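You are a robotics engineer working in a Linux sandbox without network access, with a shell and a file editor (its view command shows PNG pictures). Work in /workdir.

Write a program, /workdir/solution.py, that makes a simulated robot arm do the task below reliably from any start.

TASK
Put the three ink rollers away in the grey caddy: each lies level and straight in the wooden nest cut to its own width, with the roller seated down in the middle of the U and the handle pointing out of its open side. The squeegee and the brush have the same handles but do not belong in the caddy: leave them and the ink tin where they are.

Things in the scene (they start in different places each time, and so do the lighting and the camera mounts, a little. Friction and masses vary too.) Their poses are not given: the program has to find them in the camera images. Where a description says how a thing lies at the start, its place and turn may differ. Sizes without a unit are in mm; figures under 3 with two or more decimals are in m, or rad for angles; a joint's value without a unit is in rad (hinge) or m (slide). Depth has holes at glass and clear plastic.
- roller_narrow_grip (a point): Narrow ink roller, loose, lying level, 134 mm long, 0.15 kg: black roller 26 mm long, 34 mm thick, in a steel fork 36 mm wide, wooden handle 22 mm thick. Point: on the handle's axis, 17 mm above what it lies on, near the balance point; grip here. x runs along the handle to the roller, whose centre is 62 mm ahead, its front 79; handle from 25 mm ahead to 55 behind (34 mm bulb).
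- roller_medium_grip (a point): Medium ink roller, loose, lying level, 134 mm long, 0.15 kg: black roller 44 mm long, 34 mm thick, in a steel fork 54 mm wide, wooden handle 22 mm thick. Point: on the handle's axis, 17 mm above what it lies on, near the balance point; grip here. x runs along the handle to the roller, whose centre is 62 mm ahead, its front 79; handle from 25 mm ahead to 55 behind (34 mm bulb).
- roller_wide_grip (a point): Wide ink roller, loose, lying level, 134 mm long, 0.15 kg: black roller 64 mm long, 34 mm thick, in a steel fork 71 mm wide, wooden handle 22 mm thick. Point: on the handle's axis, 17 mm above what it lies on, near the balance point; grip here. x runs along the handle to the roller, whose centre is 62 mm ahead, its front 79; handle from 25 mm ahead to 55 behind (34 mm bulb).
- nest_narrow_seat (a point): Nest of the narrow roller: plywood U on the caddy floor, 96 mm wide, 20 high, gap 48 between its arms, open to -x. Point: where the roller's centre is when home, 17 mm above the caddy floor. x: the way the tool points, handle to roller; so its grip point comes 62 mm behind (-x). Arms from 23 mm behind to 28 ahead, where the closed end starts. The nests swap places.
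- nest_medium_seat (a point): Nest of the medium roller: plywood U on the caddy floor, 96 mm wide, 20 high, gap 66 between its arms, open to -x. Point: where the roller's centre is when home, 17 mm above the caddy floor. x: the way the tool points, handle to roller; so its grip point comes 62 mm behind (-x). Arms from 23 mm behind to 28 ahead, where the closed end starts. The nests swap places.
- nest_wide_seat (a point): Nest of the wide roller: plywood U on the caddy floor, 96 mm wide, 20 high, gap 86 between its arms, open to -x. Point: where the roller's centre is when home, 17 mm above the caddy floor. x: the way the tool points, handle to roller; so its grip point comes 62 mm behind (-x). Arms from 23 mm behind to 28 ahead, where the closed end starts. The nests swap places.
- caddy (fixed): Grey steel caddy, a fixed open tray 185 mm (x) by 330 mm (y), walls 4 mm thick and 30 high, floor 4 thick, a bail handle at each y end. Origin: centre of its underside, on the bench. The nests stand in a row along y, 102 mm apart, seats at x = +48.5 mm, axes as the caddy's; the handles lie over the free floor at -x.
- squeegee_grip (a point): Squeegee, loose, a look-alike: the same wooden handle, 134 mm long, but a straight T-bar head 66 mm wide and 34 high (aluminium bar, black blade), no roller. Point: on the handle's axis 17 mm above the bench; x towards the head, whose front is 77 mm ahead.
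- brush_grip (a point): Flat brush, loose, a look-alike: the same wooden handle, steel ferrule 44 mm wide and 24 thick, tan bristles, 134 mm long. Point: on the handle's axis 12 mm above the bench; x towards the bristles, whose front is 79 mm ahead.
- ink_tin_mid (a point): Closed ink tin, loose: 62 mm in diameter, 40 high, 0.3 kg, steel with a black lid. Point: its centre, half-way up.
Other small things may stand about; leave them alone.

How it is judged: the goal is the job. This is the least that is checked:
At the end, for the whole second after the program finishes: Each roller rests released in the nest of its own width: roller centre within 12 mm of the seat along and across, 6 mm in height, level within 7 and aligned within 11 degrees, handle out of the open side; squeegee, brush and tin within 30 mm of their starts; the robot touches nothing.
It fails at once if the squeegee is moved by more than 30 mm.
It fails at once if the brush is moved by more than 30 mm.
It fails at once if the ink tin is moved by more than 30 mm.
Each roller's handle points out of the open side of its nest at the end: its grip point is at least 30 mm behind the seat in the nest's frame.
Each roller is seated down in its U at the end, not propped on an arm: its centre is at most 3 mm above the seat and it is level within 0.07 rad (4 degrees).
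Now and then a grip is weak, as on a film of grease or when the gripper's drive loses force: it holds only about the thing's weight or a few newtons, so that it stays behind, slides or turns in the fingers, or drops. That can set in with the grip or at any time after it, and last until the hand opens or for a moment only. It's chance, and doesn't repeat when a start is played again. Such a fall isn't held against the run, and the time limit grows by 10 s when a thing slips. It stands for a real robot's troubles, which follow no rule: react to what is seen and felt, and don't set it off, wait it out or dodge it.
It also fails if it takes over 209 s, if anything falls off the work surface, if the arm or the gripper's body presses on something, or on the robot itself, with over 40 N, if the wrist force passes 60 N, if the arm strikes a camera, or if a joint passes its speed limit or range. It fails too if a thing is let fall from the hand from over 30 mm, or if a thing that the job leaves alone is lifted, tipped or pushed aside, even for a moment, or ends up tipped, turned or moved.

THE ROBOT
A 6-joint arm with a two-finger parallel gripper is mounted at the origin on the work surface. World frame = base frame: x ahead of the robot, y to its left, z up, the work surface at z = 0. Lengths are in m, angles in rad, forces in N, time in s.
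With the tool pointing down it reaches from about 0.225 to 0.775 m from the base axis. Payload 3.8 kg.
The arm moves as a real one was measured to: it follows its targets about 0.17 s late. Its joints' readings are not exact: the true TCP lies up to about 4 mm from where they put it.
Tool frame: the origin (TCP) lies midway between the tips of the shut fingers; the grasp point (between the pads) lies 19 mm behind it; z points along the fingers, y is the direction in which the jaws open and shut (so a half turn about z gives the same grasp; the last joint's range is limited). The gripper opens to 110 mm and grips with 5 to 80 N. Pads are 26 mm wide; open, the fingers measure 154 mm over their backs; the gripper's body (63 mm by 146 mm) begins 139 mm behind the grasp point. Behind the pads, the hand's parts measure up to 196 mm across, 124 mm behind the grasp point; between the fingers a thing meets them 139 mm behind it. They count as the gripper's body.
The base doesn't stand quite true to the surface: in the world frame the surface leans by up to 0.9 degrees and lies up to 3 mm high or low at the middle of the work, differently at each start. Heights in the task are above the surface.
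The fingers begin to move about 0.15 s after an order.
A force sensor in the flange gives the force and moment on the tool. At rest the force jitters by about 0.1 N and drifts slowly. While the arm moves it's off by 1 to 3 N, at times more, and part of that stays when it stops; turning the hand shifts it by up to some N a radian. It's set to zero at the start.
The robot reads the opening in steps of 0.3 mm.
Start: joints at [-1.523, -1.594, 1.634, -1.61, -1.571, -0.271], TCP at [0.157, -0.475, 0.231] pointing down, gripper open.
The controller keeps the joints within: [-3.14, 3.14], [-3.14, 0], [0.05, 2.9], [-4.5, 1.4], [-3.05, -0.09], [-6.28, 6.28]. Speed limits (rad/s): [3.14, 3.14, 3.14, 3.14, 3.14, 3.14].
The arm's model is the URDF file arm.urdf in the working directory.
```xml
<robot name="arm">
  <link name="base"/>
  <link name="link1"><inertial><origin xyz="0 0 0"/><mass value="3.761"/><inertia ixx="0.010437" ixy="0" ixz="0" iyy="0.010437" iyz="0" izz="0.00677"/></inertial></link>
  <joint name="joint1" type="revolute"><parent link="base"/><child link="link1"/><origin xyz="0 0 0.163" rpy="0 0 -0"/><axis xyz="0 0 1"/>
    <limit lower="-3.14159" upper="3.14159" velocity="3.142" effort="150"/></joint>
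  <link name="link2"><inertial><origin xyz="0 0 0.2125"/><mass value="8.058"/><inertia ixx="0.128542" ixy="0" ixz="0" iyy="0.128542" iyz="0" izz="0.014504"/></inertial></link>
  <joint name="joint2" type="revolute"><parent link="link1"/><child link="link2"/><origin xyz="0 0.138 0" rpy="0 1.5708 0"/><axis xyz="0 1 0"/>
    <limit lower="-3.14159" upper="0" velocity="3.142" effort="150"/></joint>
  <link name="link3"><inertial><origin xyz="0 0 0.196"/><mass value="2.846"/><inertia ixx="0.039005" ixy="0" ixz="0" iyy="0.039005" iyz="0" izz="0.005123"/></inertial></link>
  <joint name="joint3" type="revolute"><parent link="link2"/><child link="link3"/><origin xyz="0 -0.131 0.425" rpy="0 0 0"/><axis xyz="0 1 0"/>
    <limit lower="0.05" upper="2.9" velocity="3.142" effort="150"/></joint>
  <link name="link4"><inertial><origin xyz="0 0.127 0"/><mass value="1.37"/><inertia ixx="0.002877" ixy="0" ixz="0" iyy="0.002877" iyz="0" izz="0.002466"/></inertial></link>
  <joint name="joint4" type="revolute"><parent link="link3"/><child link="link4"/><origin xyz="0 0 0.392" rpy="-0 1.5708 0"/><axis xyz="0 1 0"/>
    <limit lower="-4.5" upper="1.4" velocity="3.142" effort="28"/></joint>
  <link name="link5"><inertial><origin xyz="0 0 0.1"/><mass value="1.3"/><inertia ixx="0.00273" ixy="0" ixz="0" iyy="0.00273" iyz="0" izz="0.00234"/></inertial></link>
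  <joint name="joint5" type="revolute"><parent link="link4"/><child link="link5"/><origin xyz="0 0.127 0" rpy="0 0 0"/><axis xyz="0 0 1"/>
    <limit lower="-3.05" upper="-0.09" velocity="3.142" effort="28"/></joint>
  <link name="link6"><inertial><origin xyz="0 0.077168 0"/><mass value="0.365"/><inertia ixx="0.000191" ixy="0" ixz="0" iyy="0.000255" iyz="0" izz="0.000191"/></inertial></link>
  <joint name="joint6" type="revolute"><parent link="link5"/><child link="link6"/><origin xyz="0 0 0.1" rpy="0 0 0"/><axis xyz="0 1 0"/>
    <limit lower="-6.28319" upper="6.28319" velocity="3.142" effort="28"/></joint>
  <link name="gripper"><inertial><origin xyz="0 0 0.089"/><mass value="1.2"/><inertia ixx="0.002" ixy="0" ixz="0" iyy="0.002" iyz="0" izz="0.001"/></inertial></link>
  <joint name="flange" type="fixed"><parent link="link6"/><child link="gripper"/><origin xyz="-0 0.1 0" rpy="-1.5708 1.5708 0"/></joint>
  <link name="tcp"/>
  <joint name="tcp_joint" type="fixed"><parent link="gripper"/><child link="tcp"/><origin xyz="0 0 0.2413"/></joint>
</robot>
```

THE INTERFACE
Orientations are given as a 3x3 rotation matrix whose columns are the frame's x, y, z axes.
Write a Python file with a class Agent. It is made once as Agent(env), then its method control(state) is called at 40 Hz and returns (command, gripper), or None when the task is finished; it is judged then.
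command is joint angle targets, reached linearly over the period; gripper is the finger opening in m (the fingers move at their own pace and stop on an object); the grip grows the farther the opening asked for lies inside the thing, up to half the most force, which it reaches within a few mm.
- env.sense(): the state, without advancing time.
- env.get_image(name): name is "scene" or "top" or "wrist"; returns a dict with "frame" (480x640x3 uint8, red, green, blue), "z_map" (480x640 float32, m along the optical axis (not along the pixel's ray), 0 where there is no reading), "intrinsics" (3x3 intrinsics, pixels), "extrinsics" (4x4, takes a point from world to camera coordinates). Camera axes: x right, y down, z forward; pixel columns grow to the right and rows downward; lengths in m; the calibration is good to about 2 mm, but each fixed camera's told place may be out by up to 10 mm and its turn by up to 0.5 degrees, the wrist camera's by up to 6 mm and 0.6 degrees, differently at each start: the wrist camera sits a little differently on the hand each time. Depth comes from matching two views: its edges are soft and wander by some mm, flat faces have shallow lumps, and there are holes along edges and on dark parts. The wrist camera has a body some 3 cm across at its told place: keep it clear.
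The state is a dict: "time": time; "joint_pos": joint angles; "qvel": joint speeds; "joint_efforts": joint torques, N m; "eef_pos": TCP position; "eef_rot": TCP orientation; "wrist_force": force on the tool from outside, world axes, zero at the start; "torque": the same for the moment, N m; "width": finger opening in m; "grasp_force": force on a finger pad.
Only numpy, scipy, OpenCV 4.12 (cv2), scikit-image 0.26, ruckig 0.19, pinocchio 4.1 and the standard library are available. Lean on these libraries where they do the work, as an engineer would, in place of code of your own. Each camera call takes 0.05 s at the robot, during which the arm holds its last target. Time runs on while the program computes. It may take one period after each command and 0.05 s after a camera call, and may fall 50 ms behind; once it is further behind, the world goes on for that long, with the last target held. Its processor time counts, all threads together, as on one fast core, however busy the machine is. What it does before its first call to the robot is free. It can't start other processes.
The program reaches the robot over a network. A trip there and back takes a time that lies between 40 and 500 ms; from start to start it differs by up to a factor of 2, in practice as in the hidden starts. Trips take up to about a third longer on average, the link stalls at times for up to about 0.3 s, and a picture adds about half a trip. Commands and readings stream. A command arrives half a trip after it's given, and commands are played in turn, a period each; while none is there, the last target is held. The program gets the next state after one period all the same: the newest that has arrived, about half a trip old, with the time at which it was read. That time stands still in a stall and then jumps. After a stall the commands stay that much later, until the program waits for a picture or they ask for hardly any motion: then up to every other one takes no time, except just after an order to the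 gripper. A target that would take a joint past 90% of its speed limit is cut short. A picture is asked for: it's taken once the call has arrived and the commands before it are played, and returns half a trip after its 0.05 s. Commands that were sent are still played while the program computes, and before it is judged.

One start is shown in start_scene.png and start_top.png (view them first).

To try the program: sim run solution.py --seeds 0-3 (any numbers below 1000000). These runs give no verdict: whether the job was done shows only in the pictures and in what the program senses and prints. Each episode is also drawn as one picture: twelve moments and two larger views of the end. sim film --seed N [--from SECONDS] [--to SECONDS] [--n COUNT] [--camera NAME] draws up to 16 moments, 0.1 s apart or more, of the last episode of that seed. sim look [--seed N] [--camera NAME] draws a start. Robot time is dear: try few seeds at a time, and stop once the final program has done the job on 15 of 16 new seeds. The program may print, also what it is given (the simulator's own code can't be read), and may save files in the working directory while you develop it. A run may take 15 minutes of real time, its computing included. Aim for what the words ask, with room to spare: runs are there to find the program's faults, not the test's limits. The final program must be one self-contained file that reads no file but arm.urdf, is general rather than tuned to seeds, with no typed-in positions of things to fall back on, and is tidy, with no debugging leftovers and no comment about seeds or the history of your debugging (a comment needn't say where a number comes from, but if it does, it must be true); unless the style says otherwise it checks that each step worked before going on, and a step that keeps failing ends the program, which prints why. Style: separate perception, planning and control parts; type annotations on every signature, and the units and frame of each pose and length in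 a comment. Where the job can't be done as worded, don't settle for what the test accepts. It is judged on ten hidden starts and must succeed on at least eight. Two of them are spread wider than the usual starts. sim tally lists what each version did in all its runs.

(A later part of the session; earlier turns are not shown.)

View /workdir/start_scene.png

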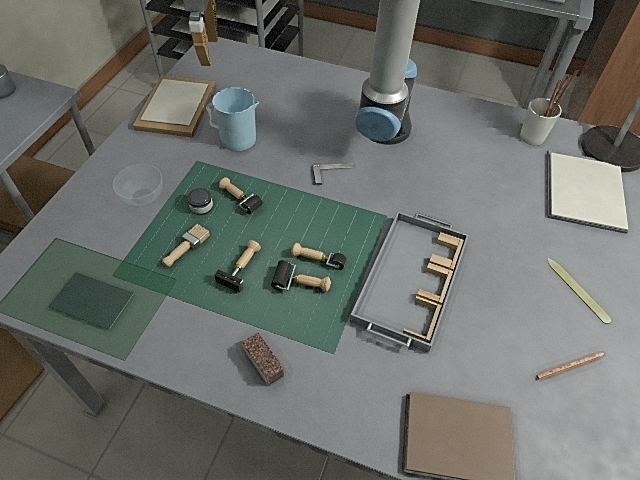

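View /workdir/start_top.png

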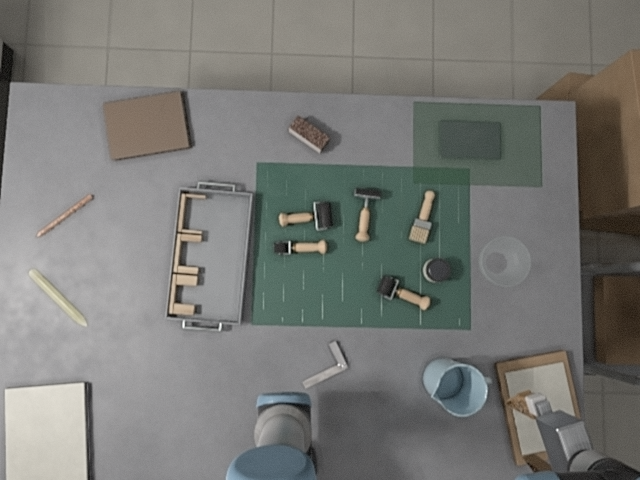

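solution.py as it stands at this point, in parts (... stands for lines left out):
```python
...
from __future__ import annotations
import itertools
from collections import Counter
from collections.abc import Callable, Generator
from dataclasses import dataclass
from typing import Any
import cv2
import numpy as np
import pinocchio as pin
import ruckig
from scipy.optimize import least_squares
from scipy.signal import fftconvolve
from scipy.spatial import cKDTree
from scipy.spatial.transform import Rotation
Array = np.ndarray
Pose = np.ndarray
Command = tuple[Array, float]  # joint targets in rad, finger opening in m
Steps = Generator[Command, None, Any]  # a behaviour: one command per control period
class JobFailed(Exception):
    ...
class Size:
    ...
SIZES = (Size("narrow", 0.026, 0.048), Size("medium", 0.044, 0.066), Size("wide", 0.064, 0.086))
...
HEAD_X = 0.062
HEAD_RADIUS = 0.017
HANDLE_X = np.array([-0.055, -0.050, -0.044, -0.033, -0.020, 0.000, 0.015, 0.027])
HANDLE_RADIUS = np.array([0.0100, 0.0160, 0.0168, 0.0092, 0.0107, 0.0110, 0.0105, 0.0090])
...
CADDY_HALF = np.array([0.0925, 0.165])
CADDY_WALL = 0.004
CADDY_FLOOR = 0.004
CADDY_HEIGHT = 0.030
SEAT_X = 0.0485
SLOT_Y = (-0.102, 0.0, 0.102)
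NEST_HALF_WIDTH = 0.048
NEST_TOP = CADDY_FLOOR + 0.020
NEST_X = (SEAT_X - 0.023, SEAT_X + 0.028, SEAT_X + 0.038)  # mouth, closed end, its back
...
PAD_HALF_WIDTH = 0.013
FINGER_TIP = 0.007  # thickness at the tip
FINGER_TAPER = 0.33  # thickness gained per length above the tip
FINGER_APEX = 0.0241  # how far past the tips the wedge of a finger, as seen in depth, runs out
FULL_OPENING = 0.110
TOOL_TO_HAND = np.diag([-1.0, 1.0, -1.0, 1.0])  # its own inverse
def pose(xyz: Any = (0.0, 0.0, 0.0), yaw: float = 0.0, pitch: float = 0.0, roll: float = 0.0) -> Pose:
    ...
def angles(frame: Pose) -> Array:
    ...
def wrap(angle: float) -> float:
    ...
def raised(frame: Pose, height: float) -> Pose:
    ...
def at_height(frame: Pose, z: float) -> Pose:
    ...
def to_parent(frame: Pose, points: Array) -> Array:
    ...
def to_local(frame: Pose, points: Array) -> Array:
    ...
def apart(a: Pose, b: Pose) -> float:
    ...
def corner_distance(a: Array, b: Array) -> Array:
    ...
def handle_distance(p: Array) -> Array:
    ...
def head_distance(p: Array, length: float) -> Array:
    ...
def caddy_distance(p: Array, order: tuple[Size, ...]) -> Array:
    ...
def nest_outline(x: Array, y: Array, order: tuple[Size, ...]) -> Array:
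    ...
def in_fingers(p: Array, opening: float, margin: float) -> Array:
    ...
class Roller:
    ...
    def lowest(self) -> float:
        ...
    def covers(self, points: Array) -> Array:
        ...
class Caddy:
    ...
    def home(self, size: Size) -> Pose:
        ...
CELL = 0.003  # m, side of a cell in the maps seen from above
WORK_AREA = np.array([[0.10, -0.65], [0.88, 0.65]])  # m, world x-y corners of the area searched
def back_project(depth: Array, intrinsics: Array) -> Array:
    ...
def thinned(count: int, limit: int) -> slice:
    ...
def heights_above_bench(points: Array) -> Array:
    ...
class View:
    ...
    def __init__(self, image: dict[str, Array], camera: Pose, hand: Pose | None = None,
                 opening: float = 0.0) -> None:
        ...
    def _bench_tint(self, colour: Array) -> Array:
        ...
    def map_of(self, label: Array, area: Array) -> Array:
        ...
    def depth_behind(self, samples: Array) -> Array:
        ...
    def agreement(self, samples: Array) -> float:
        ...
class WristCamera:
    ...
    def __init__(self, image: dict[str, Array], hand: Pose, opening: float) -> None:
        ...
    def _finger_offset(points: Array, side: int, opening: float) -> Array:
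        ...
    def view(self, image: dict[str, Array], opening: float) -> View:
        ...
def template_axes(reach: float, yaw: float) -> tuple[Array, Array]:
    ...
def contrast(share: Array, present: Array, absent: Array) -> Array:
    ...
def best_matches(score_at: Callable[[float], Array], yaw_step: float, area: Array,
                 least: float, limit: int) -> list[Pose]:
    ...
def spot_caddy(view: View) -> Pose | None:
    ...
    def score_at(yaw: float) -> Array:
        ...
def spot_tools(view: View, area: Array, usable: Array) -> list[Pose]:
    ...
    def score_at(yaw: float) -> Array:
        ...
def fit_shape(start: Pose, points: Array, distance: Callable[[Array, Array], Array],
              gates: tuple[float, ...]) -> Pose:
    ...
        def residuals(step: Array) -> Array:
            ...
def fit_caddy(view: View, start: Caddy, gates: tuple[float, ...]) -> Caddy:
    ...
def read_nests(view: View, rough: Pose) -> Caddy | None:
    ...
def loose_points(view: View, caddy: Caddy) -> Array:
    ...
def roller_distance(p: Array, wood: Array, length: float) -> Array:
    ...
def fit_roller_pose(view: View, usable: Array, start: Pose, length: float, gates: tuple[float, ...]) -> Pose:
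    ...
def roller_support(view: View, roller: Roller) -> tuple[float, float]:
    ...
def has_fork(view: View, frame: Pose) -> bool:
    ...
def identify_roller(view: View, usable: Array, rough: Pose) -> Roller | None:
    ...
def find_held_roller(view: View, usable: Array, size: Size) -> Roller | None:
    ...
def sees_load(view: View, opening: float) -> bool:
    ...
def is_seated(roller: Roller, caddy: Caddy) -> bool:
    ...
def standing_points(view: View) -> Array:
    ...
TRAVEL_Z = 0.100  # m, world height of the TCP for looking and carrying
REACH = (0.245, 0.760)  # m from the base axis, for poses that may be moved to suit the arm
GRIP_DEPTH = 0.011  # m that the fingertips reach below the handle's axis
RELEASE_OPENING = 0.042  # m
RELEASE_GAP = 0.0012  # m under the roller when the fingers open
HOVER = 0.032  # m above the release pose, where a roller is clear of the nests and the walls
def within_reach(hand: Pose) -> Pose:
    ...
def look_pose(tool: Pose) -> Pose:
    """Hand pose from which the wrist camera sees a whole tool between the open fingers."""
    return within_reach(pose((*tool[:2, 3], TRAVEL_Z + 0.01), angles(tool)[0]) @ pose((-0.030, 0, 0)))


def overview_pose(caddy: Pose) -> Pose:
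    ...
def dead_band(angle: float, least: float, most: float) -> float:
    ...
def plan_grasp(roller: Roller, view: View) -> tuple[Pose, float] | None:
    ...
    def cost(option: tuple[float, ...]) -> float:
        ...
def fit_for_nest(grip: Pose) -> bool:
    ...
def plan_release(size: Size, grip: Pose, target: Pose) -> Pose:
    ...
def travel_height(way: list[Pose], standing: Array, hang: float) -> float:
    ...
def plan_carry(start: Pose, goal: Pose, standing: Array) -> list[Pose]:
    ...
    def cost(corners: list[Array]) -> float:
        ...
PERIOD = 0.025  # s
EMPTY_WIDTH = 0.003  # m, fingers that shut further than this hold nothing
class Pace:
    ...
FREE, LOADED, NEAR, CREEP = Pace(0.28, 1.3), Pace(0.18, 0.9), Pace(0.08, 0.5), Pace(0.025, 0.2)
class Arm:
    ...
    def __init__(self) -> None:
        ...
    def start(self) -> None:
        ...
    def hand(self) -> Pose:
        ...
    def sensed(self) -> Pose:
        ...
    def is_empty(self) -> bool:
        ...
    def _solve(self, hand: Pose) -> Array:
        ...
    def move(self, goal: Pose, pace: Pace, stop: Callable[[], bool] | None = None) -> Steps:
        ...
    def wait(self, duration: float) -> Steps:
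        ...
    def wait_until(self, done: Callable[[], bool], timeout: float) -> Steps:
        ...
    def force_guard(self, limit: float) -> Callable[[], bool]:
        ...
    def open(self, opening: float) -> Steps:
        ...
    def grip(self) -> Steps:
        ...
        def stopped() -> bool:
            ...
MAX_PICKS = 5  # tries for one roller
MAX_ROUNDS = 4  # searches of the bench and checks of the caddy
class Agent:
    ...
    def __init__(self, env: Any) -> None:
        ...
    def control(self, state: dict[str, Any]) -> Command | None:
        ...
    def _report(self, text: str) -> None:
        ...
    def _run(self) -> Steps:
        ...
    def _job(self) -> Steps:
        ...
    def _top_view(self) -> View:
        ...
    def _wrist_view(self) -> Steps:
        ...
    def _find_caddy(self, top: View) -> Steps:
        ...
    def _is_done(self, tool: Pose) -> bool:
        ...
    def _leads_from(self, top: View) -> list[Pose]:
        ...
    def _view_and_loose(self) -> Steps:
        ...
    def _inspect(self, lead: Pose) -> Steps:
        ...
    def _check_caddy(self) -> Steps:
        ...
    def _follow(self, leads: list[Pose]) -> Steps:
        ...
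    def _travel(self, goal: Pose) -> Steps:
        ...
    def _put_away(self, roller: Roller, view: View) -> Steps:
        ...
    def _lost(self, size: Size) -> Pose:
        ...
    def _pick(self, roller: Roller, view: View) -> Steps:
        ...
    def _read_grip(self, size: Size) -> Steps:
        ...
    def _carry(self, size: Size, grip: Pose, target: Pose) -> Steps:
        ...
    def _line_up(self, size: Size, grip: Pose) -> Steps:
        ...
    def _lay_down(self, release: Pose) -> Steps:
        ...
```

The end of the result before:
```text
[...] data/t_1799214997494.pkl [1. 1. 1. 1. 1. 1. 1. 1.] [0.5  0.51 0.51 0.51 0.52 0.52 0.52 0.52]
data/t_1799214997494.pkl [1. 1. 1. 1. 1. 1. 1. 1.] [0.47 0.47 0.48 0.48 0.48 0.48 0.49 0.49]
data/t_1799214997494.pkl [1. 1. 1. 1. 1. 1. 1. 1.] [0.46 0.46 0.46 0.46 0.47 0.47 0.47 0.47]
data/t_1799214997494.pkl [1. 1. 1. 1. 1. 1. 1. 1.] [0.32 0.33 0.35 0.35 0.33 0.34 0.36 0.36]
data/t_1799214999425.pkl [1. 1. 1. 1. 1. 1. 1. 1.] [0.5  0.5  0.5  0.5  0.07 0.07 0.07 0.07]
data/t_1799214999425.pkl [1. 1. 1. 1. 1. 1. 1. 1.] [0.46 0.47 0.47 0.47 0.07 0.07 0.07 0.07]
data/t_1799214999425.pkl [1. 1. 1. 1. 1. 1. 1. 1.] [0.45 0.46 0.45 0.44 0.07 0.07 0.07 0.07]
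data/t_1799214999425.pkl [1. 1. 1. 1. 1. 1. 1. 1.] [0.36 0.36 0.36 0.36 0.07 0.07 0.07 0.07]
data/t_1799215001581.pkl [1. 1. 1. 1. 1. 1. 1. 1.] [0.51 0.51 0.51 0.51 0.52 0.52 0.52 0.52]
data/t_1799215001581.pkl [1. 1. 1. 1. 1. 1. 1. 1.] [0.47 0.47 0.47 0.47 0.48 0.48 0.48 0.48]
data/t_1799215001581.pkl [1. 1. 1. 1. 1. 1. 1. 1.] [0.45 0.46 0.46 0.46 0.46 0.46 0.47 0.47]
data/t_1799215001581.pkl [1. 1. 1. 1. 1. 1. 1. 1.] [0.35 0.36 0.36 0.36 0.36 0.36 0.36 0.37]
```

```bash
cd /workdir; cat > mkdev.py <<'E'
import sys
s=open('solution.py').read()
s+='''

import pickle, time as _t
def _d(p): return np.r_[p[:3,3]*1e3,np.degrees(angles(p))].round(1).tolist()
_A=Agent; _seat=is_seated; _fh=find_held_roller; _pg=plan_grasp; _id=identify_roller
def is_seated(r,c):
    o=np.linalg.inv(c.home(r.size))@r.pose
    if abs(o[:3,3]).max()<.05: print('      seat',r.size.name,_d(o@pose((HEAD_X,0,0))@pose((0,0,0))-np.outer([HEAD_X,0,0,0],[0,0,0,1])))
    return _seat(r,c)
def find_held_roller(v,u,s):
    r=_fh(v,u,s); print('      held',r and (_d(np.linalg.inv(v.hand)@r.pose),np.round(roller_support(v,r),2).tolist())); return r
def plan_grasp(r,v):
    g=_pg(r,v); print('      at',_d(r.pose),np.round(roller_support(v,r),2).tolist(),'grasp',g and (_d(np.linalg.inv(r.pose)@g[0]),g[1])); return g
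class _Env:
    def __init__(s,e): s.e=e; s.pics=[]
    def sense(s): return s.e.sense()
    def get_image(s,n):
        im=s.e.get_image(n); s.pics.append((n,im,s.e.sense(),getattr(s.a,'caddy',None) and (s.a.caddy.pose,[x.name for x in s.a.caddy.order]))); return im
class Agent(_A):
    def __init__(s,env):
        super().__init__(_Env(env)); s.env.a=s; s.log=[]
    def control(s,st):
        r=super().control(st); s.log.append((st,r))
        if r is None:
            f='data/r_%d.pkl'%(_t.time()*1000); pickle.dump({'pics':s.env.pics,'log':s.log},open(f,'wb')); print(f)
            return r
        return s.fault(r)
    def fault(s,r): return r
'''
if len(sys.argv)>1: s+=open(sys.argv[1]).read()
open('dev.py','w').write(s)
E
python3 mkdev.py; sim run dev.py --seeds 0-1
```

```text
seed 0: ran (85.44 s, 3.61 s of it while the program computed)
  peaks (forces smoothed over 0.04 s; joint_speed as a share of its limit): {'wrist_N': 2.76, 'joint_speed': 0.57}
  printed:
    [   6.9 s] nests: medium, narrow, wide
    [  10.8 s] picking the medium roller
          at [657.5, -110.9, 20.3, -16.6, 0.5, 0.8] [1.0, 1.0] grasp ([0.1, -0.2, -11.0, 0.0, -0.5, -0.8], 0.046)
          held ([0.5, 0.2, 11.3, 0.5, 0.4, 1.0], [1.0, 1.0])
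          held ([0.5, -0.0, 11.3, 0.3, 0.4, 0.9], [1.0, 1.0])
          seat medium [0.9, 1.4, -0.2, 0.9, 0.3, -0.1]
    [  31.0 s] the medium roller is seated
    [  34.4 s] picking the narrow roller
          at [530.8, -204.4, 19.3, -154.6, 0.7, -1.3] [1.0, 1.0] grasp ([0.1, 0.2, -11.0, -0.0, -0.7, 1.3], 0.046)
          held ([0.1, -0.1, 11.2, -0.5, 0.5, -1.1], [1.0, 1.0])
          held ([-0.1, -0.1, 11.2, -0.6, 0.5, -1.3], [1.0, 1.0])
          seat narrow [0.2, 1.0, -0.1, 0.2, 0.2, -0.1]
    [  56.1 s] the narrow roller is seated
    [  59.9 s] picking the wide roller
          at [368.5, -333.1, 17.8, -140.8, 0.8, -0.2] [1.0, 1.0] grasp ([0.1, 0.0, -11.0, -0.0, -0.8, 0.2], 0.046)
          held ([0.6, -0.0, 11.4, -0.2, 0.8, -0.1], [1.0, 1.0])
          held ([0.5, 0.1, 11.4, 0.0, 0.8, -0.1], [1.0, 1.0])
          seat wide [0.7, 0.6, -0.2, -0.3, 0.3, -0.0]
    [  81.3 s] the wide roller is seated
          seat narrow [0.5, 2.3, -0.3, 1.1, 0.3, -1.2]
          seat medium [1.1, 1.4, -0.1, 0.9, 0.0, 0.1]
          seat wide [0.9, 0.2, -0.2, -0.3, 0.3, -0.3]
    [  83.6 s] done: all three rollers are seated
    data/r_1799215519689.pkl
seed 1: ran (87.2 s, 3.45 s of it while the program computed)
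  peaks (forces smoothed over 0.04 s; joint_speed as a share of its limit): {'wrist_N': 2.17, 'joint_speed': 0.45}
  printed:
    [   6.8 s] nests: wide, medium, narrow
    [  11.2 s] picking the medium roller
          at [509.1, 27.0, 17.6, -101.4, 0.3, -0.3] [1.0, 1.0] grasp ([0.1, 0.1, -11.0, -0.0, -0.3, 0.3], 0.046)
          held ([0.6, 0.0, 11.2, -0.2, 0.4, -0.9], [1.0, 1.0])
          held ([0.6, -0.1, 11.2, -0.3, 0.3, -0.8], [1.0, 1.0])
          seat medium [0.1, 0.6, -0.3, 0.0, 0.2, -0.2]
    [  31.9 s] the medium roller is seated
    [  36.0 s] picking the narrow roller
          at [538.9, -172.7, 17.6, -57.9, 0.8, -0.7] [1.0, 1.0] grasp ([0.2, 0.1, -11.0, -0.0, -0.8, 0.7], 0.046)
          held ([0.7, -0.3, 11.2, -0.3, 0.7, -0.6], [1.0, 1.0])
          held ([0.7, -0.3, 11.3, -0.3, 0.7, -0.8], [1.0, 1.0])
          seat narrow [0.8, 0.7, -0.3, -0.4, 0.2, -0.0]
    [  56.9 s] the narrow roller is seated
    [  61.0 s] picking the wide roller
          at [595.4, -374.8, 18.0, 66.4, 0.4, 0.5] [1.0, 1.0] grasp ([0.1, -0.1, -11.0, 0.0, -0.4, -0.5], 0.046)
          held ([-0.3, -0.1, 10.9, 0.0, 0.5, 0.6], [1.0, 1.0])
          held ([-0.3, 0.1, 10.9, 0.1, 0.4, 0.6], [1.0, 1.0])
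          seat wide [0.6, 0.0, -0.2, -0.1, 0.1, 0.0]
    [  82.8 s] the wide roller is seated
          seat narrow [0.8, 0.0, -0.2, -0.7, 0.1, 0.3]
          seat medium [0.1, 1.1, -0.2, 0.5, 0.1, -0.5]
          seat wide [0.5, 0.4, -0.2, 0.3, 0.0, 0.0]
    [  85.5 s] done: all three rollers are seated
    data/r_1799215523253.pkl
seed 0 drawn, picture: /workdir/pics/film_8_0.png
seed 1 drawn, picture: /workdir/pics/film_8_1.png
2 run
```

View /workdir/pics/film_8_0.png

```bash
cd /workdir; cat > sheet.py <<'E'
import pickle,sys,cv2,numpy as np
D=pickle.load(open(sys.argv[1],'rb'));a=int(sys.argv[2]) if len(sys.argv)>2 else 0
I=[]
for i,(n,im,st,c) in list(enumerate(D['pics']))[a:a+16]:
    f=cv2.resize(im['frame'][...,::-1],(480,360),interpolation=cv2.INTER_AREA);cv2.putText(f,f"{i} t={st['time']:.1f} w={st['width']*1e3:.1f}",(5,20),0,.6,(0,255,255),2);I.append(f)
while len(I)%4:I.append(I[0]*0)
cv2.imwrite('m.png',np.vstack([np.hstack(I[i:i+4]) for i in range(0,len(I),4)]))
E
python3 sheet.py data/r_1799215519689.pkl
```

View /workdir/m.png

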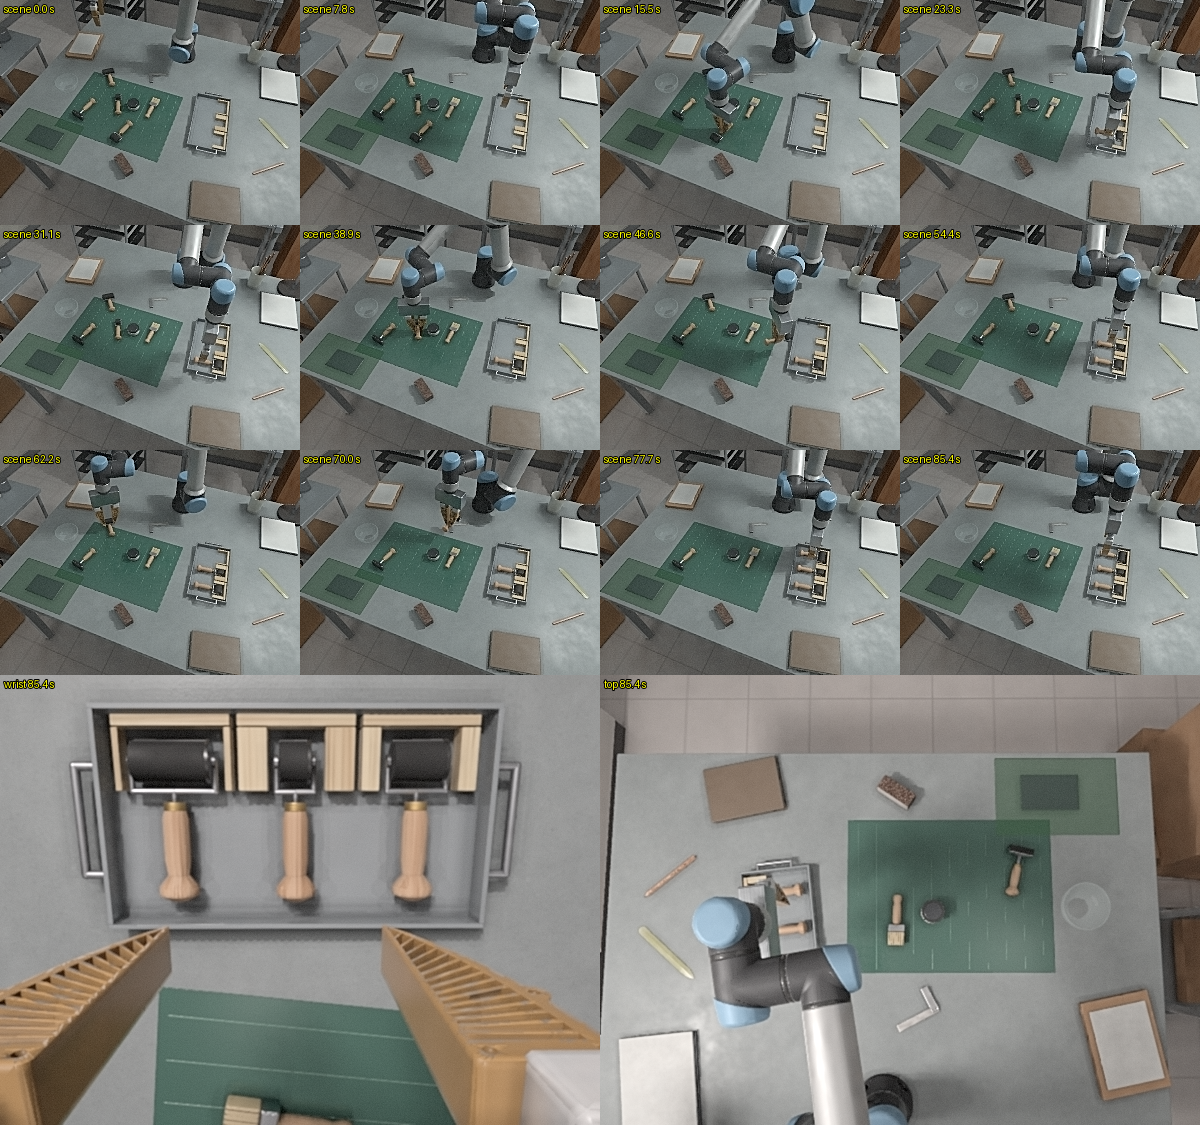

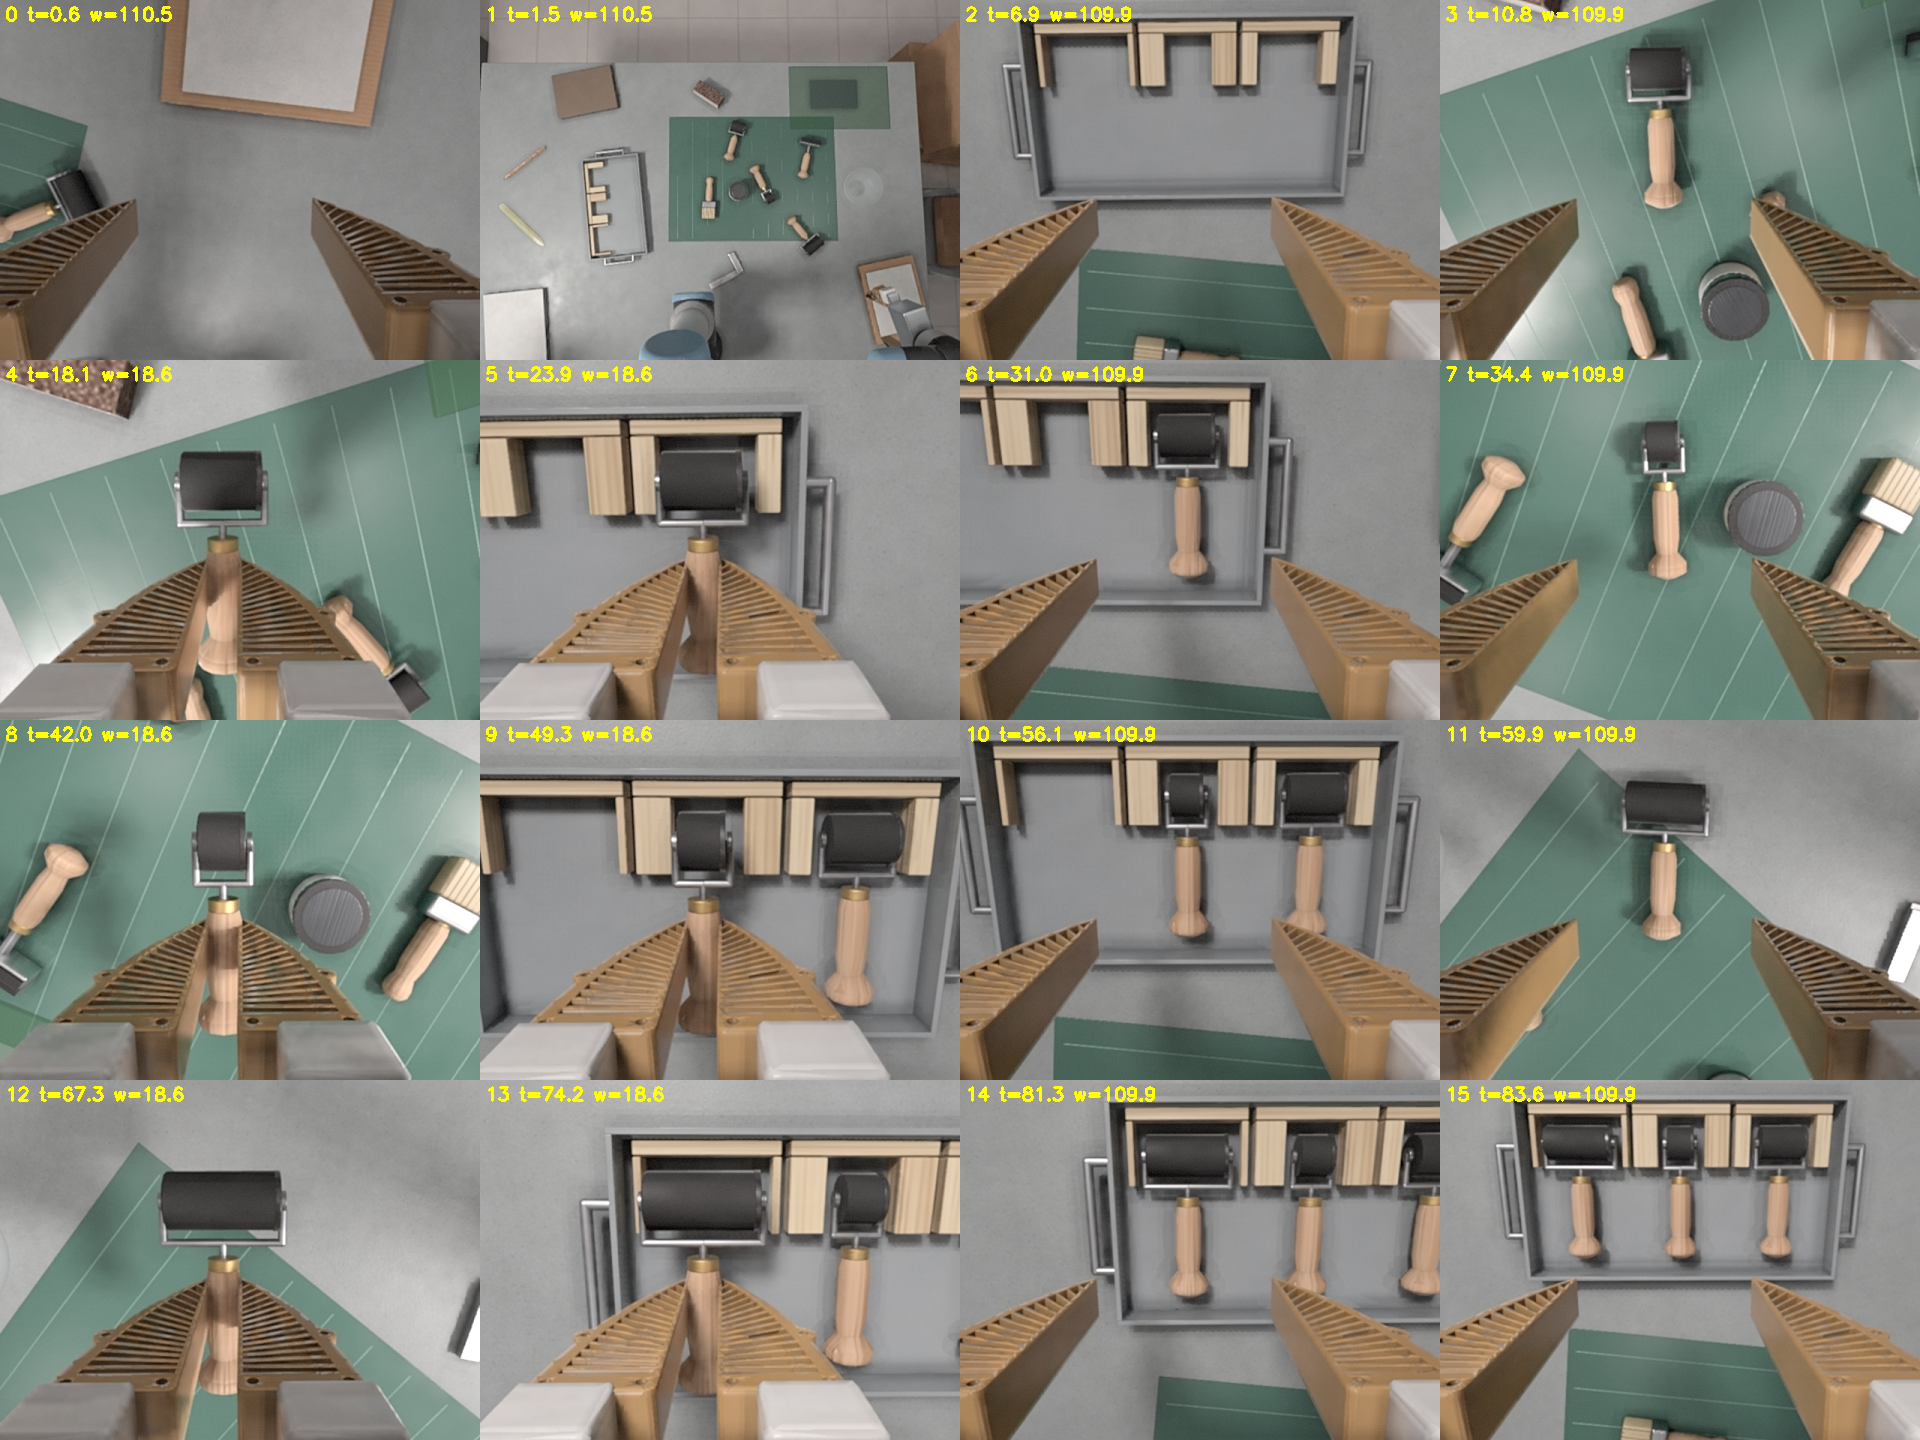

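```bash
cd /workdir; sed -i 's/pose((-0.030, 0, 0))/pose((-0.020, 0, 0))/' solution.py; python3 mkdev.py; sim run dev.py --seeds 2-7 | cut -c1-150
```

```text
seed 2: ran (84.77 s, 3.57 s of it while the program computed)
  peaks (forces smoothed over 0.04 s; joint_speed as a share of its limit): {'wrist_N': 2.08, 'joint_speed': 0.48}
  printed:
    [   6.8 s] nests: medium, wide, narrow
    [  11.2 s] picking the medium roller
          at [458.8, -48.6, 16.4, -98.4, 0.9, -0.2] [1.0, 1.0] grasp ([0.2, 0.0, -11.0, -0.0, -0.9, 0.2], 0.046)
          held ([0.2, -0.2, 11.0, -0.6, 1.0, -0.2], [1.0, 1.0])
          held ([0.1, -0.3, 10.9, -0.5, 1.0, -0.3], [1.0, 1.0])
          seat medium [1.0, 1.4, -0.3, 1.0, 0.2, -0.4]
    [  32.2 s] the medium roller is seated
    [  36.0 s] picking the wide roller
          at [618.6, -99.5, 17.2, -141.6, 0.9, -0.9] [1.0, 1.0] grasp ([0.2, 0.2, -11.0, -0.0, -0.9, 0.9], 0.046)
          held ([0.0, -0.0, 10.7, -0.2, 0.9, -0.9], [1.0, 1.0])
          held ([0.0, -0.1, 10.6, -0.1, 0.8, -0.9], [1.0, 1.0])
          seat wide [0.2, 1.2, -0.3, 0.6, 0.2, 0.0]
    [  56.4 s] the wide roller is seated
    [  60.1 s] picking the narrow roller
          at [539.6, -225.8, 15.3, -48.6, 0.7, -1.0] [1.0, 1.0] grasp ([0.1, 0.2, -11.0, -0.0, -0.7, 1.0], 0.046)
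          held ([0.2, -0.4, 11.0, -0.9, 0.5, -0.2], [1.0, 1.0])
          held ([0.2, -0.2, 11.0, -0.7, 0.5, 0.2], [1.0, 1.0])
          seat narrow [0.6, 1.9, -0.2, 1.0, 0.1, -0.9]
    [  80.4 s] the narrow roller is seated
          seat narrow [1.7, 0.6, -0.3, 0.1, 0.1, -0.8]
          seat medium [1.5, 1.5, -0.5, 1.2, 0.3, -0.1]
          seat wide [1.1, -0.4, -0.3, -0.6, 0.2, -0.4]
    [  82.9 s] done: all three rollers are seated
    data/r_1799215686359.pkl
seed 3: ran (79.0 s, 3.65 s of it while the program computed)
  peaks (forces smoothed over 0.04 s; joint_speed as a share of its limit): {'wrist_N': 2.33, 'joint_speed': 0.48}
  printed:
    [   6.3 s] nests: wide, narrow, medium
    [  10.0 s] picking the medium roller
          at [608.5, -74.6, 16.9, -20.7, -0.2, 1.1] [1.0, 1.0] grasp ([-0.0, -0.2, -11.0, -0.0, 0.2, -1.1], 0.046)
          held ([0.6, 0.2, 11.0, 0.1, -0.3, 0.8], [1.0, 1.0])
          held ([0.6, 0.2, 11.1, -0.2, -0.3, 0.9], [1.0, 1.0])
          seat medium [0.5, 1.6, -0.3, 0.6, 0.2, 0.2]
    [  28.7 s] the medium roller is seated
    [  32.6 s] picking the narrow roller
          at [482.6, -96.0, 14.4, -119.2, 1.2, 0.3] [1.0, 1.0] grasp ([0.2, -0.1, -11.0, 0.0, -1.2, -0.3], 0.046)
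          held ([0.6, 0.0, 11.0, -0.6, 1.1, 0.3], [1.0, 1.0])
          held ([0.6, 0.1, 11.0, -0.9, 1.1, 0.6], [1.0, 1.0])
          seat narrow [0.5, 1.8, -0.4, 0.7, 0.2, -0.7]
    [  52.5 s] the narrow roller is seated
    [  55.6 s] picking the wide roller
          at [507.8, -269.7, 14.4, 33.0, -0.8, -0.1] [1.0, 1.0] grasp ([-0.1, 0.0, -11.0, 0.0, 0.8, 0.1], 0.046)
          held ([-0.0, 0.3, 10.9, 0.1, -0.6, 0.1], [1.0, 1.0])
          held ([-0.0, 0.3, 10.9, -0.0, -0.6, 0.0], [1.0, 1.0])
          seat wide [0.7, 0.8, -0.4, 0.3, 0.2, -0.4]
    [  74.9 s] the wide roller is seated
          seat narrow [0.0, 0.3, -0.3, -0.6, 0.3, 0.6]
          seat medium [0.3, -0.0, -0.2, -0.4, 0.2, -0.3]
          seat wide [0.2, 1.4, -0.4, 0.7, 0.3, -0.0]
    [  77.2 s] done: all three rollers are seated
    data/r_1799215677838.pkl
seed 4: ran (81.73 s, 3.52 s of it while the program computed)
  peaks (forces smoothed over 0.04 s; joint_speed as a share of its limit): {'wrist_N': 2.67, 'joint_speed': 0.48}
  printed:
    [   6.1 s] nests: narrow, wide, medium
    [   9.9 s] picking the medium roller
          at [429.4, -162.7, 21.2, -32.0, 0.8, -0.2] [1.0, 1.0] grasp ([0.2, 0.0, -11.0, -0.0, -0.8, 0.2], 0.046)
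          held ([0.6, -0.3, 11.2, 0.1, 0.7, -0.2], [1.0, 1.0])
          held ([0.6, -0.3, 11.1, -0.2, 0.7, -0.3], [1.0, 1.0])
          seat medium [0.6, 0.8, -0.3, 0.4, 0.2, -0.4]
    [  31.4 s] the medium roller is seated
    [  35.3 s] picking the narrow roller
          at [634.7, -218.9, 20.4, -94.0, 0.4, -1.0] [1.0, 1.0] grasp ([0.1, 0.2, -11.0, -0.0, -0.4, 1.0], 0.046)
          held ([0.7, -0.5, 11.2, -0.5, 0.3, -0.7], [1.0, 1.0])
          held ([0.8, -0.4, 11.1, -0.6, 0.3, -0.9], [1.0, 1.0])
          seat narrow [0.8, 1.4, -0.2, 1.2, 0.2, -0.8]
    [  54.6 s] the narrow roller is seated
    [  58.1 s] picking the wide roller
          at [442.0, -357.3, 22.3, 164.6, 0.0, -0.1] [1.0, 1.0] grasp ([0.0, 0.0, -11.0, -0.0, -0.0, 0.1], 0.046)
          held ([0.3, -0.2, 10.9, -0.2, 0.1, -0.0], [1.0, 1.0])
          held ([0.2, -0.2, 10.9, -0.4, 0.1, 0.1], [1.0, 1.0])
          seat wide [0.4, 0.7, -0.3, 0.2, 0.2, -0.3]
    [  78.0 s] the wide roller is seated
          seat narrow [0.6, 1.5, -0.2, 1.3, 0.2, -1.0]
          seat medium [0.9, 0.8, -0.3, 0.5, 0.1, 0.7]
          seat wide [0.6, 0.7, -0.3, 0.1, 0.2, -0.2]
    [  80.1 s] done: all three rollers are seated
    data/r_1799215693012.pkl
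seed 5: ran (76.03 s, 3.53 s of it while the program computed)
  peaks (forces smoothed over 0.04 s; joint_speed as a share of its limit): {'wrist_N': 2.08, 'joint_speed': 0.39}
  printed:
    [   6.5 s] nests: wide, narrow, medium
    [   9.2 s] picking the medium roller
          at [658.6, -33.9, 17.6, 58.5, -0.6, 0.1] [1.0, 1.0] grasp ([-0.1, -0.0, -11.0, -0.0, 0.6, -0.1], 0.046)
          held ([-0.2, -0.1, 10.8, -0.6, -0.6, 0.4], [1.0, 1.0])
          held ([-0.2, -0.3, 10.9, -0.8, -0.6, 0.2], [1.0, 1.0])
          seat medium [0.5, 0.9, -0.2, 0.4, 0.2, -0.2]
    [  27.0 s] the medium roller is seated
    [  30.1 s] picking the narrow roller
          at [542.0, -209.1, 15.1, 152.0, -0.2, -1.2] [1.0, 1.0] grasp ([-0.0, 0.2, -11.0, 0.0, 0.2, 1.2], 0.046)
          held ([-0.3, -0.4, 10.7, -1.3, -0.4, -1.1], [1.0, 1.0])
          held ([-0.4, -0.5, 10.7, -1.1, -0.4, -1.2], [1.0, 1.0])
          seat narrow [0.6, 1.6, -0.2, 0.9, 0.2, -0.0]
    [  48.8 s] the narrow roller is seated
    [  52.2 s] picking the wide roller
          at [375.3, -264.2, 13.9, 51.7, -0.7, 0.4] [1.0, 1.0] grasp ([-0.1, -0.1, -11.0, -0.0, 0.7, -0.4], 0.046)
          held ([-0.4, -0.1, 10.8, -0.3, -0.6, 0.4], [1.0, 1.0])
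          held ([-0.4, -0.2, 10.7, -0.3, -0.6, 0.4], [1.0, 1.0])
          seat wide [0.7, 0.4, -0.2, 0.1, 0.2, -0.1]
    [  72.0 s] the wide roller is seated
          seat narrow [0.2, 2.9, -0.2, 1.8, 0.1, -0.8]
          seat medium [0.0, -0.2, -0.2, -0.5, 0.3, -0.2]
          seat wide [-0.0, 1.1, -0.2, 0.6, 0.2, 0.1]
    [  74.3 s] done: all three rollers are seated
    data/r_1799215677242.pkl
seed 6: ran (84.41 s, 3.53 s of it while the program computed)
  peaks (forces smoothed over 0.04 s; joint_speed as a share of its limit): {'wrist_N': 7.99, 'joint_speed': 0.51}
  printed:
    [   6.4 s] nests: wide, medium, narrow
    [  10.6 s] picking the narrow roller
          at [571.2, -103.4, 21.3, -101.8, 0.7, -0.6] [1.0, 1.0] grasp ([0.1, 0.1, -11.0, -0.0, -0.7, 0.6], 0.046)
          held ([0.7, -0.3, 11.3, -1.0, 0.5, -1.5], [1.0, 1.0])
          held ([0.6, -0.3, 11.3, -1.1, 0.5, -1.4], [1.0, 1.0])
          seat narrow [1.1, 1.3, -0.1, 0.3, 0.2, -0.7]
    [  29.5 s] the narrow roller is seated
    [  33.1 s] picking the wide roller
          at [712.1, -77.3, 20.5, 174.0, -0.2, -0.3] [1.0, 1.0] grasp ([-0.0, 0.1, -11.0, 0.0, 0.2, 0.3], 0.046)
          held ([-0.1, -0.0, 11.0, -0.2, -0.3, -0.2], [1.0, 1.0])
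          held ([-0.1, 0.0, 11.2, -0.1, -0.3, -0.1], [1.0, 1.0])
          seat wide [-0.3, 0.5, -0.2, -0.5, 0.4, 0.1]
    [  50.8 s] the wide roller is seated
    [  54.7 s] picking the medium roller
          at [640.9, -206.8, 20.5, -89.6, 0.7, -0.4] [1.0, 1.0] grasp ([0.1, 0.1, -11.0, -0.0, -0.7, 0.4], 0.046)
    [  60.0 s] the medium roller has slipped out
    [  61.9 s] picking the medium roller
          at [641.0, -206.7, 20.5, -88.7, 0.8, -0.3] [1.0, 1.0] grasp ([0.2, 0.1, -11.0, -0.0, -0.8, 0.3], 0.046)
          held ([0.9, -0.2, 11.4, -0.6, 0.6, -0.5], [1.0, 1.0])
          held ([0.8, -0.3, 11.4, -0.9, 0.6, -0.7], [1.0, 1.0])
          seat medium [-0.0, 1.1, -0.2, 0.6, 0.3, -0.2]
    [  80.9 s] the medium roller is seated
          seat narrow [0.7, 0.4, 0.0, -0.4, 0.1, 0.0]
          seat medium [0.2, 0.2, -0.1, -0.3, 0.2, -0.5]
          seat wide [0.1, 0.9, -0.3, 0.2, 0.3, -0.2]
    [  82.8 s] done: all three rollers are seated
    data/r_1799215877681.pkl
seed 7: ran (76.28 s, 3.18 s of it while the program computed)
  peaks (forces smoothed over 0.04 s; joint_speed as a share of its limit): {'wrist_N': 2.08, 'joint_speed': 0.55}
  printed:
    [   5.7 s] nests: medium, wide, narrow
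    [   9.7 s] picking the medium roller
          at [569.0, -77.3, 18.9, -108.6, 1.5, -0.2] [1.0, 1.0] grasp ([0.3, 0.0, -11.0, -0.0, -1.5, 0.2], 0.046)
          held ([1.1, -0.4, 11.2, -0.7, 1.3, -0.4], [1.0, 1.0])
          held ([1.0, -0.4, 11.2, -0.2, 1.4, -0.2], [1.0, 1.0])
          seat medium [0.5, 1.2, -0.2, 1.0, 0.2, 0.3]
    [  28.6 s] the medium roller is seated
    [  32.0 s] picking the wide roller
          at [465.0, -186.5, 16.5, -43.7, 0.9, 0.9] [1.0, 1.0] grasp ([0.2, -0.2, -11.0, 0.0, -0.9, -0.9], 0.046)
          held ([1.0, -0.0, 11.4, -0.2, 0.9, 0.7], [1.0, 1.0])
          held ([1.0, -0.2, 11.3, -0.3, 1.0, 0.8], [1.0, 1.0])
          seat wide [0.4, 0.5, -0.2, -0.3, 0.2, 0.2]
    [  50.1 s] the wide roller is seated
    [  53.5 s] picking the narrow roller
          at [602.8, -357.3, 16.4, -142.1, 1.5, 0.2] [1.0, 1.0] grasp ([0.3, -0.0, -11.0, 0.0, -1.5, -0.2], 0.046)
          held ([1.0, -0.4, 11.2, -1.1, 1.2, -1.8], [1.0, 1.0])
          held ([1.0, -0.4, 11.2, -1.1, 1.2, -1.5], [1.0, 1.0])
          seat narrow [0.4, 2.8, -0.1, 1.7, 0.2, 0.5]
    [  72.6 s] the narrow roller is seated
          seat narrow [0.4, 0.3, -0.1, 0.2, 0.2, -0.7]
          seat medium [1.0, 1.9, -0.1, 1.7, 0.1, -0.1]
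          seat wide [0.4, 0.2, -0.3, -0.6, 0.2, 0.1]
    [  74.7 s] done: all three rollers are seated
    data/r_1799215827548.pkl
seed 2 drawn, picture: /workdir/pics/film_14_2.png
seed 3 drawn, picture: /workdir/pics/film_14_3.png
seed 4 drawn, picture: /workdir/pics/film_14_4.png
seed 5 drawn, picture: /workdir/pics/film_14_5.png
seed 6 drawn, picture: /workdir/pics/film_14_6.png
seed 7 drawn, picture: /workdir/pics/film_14_7.png
6 run
```

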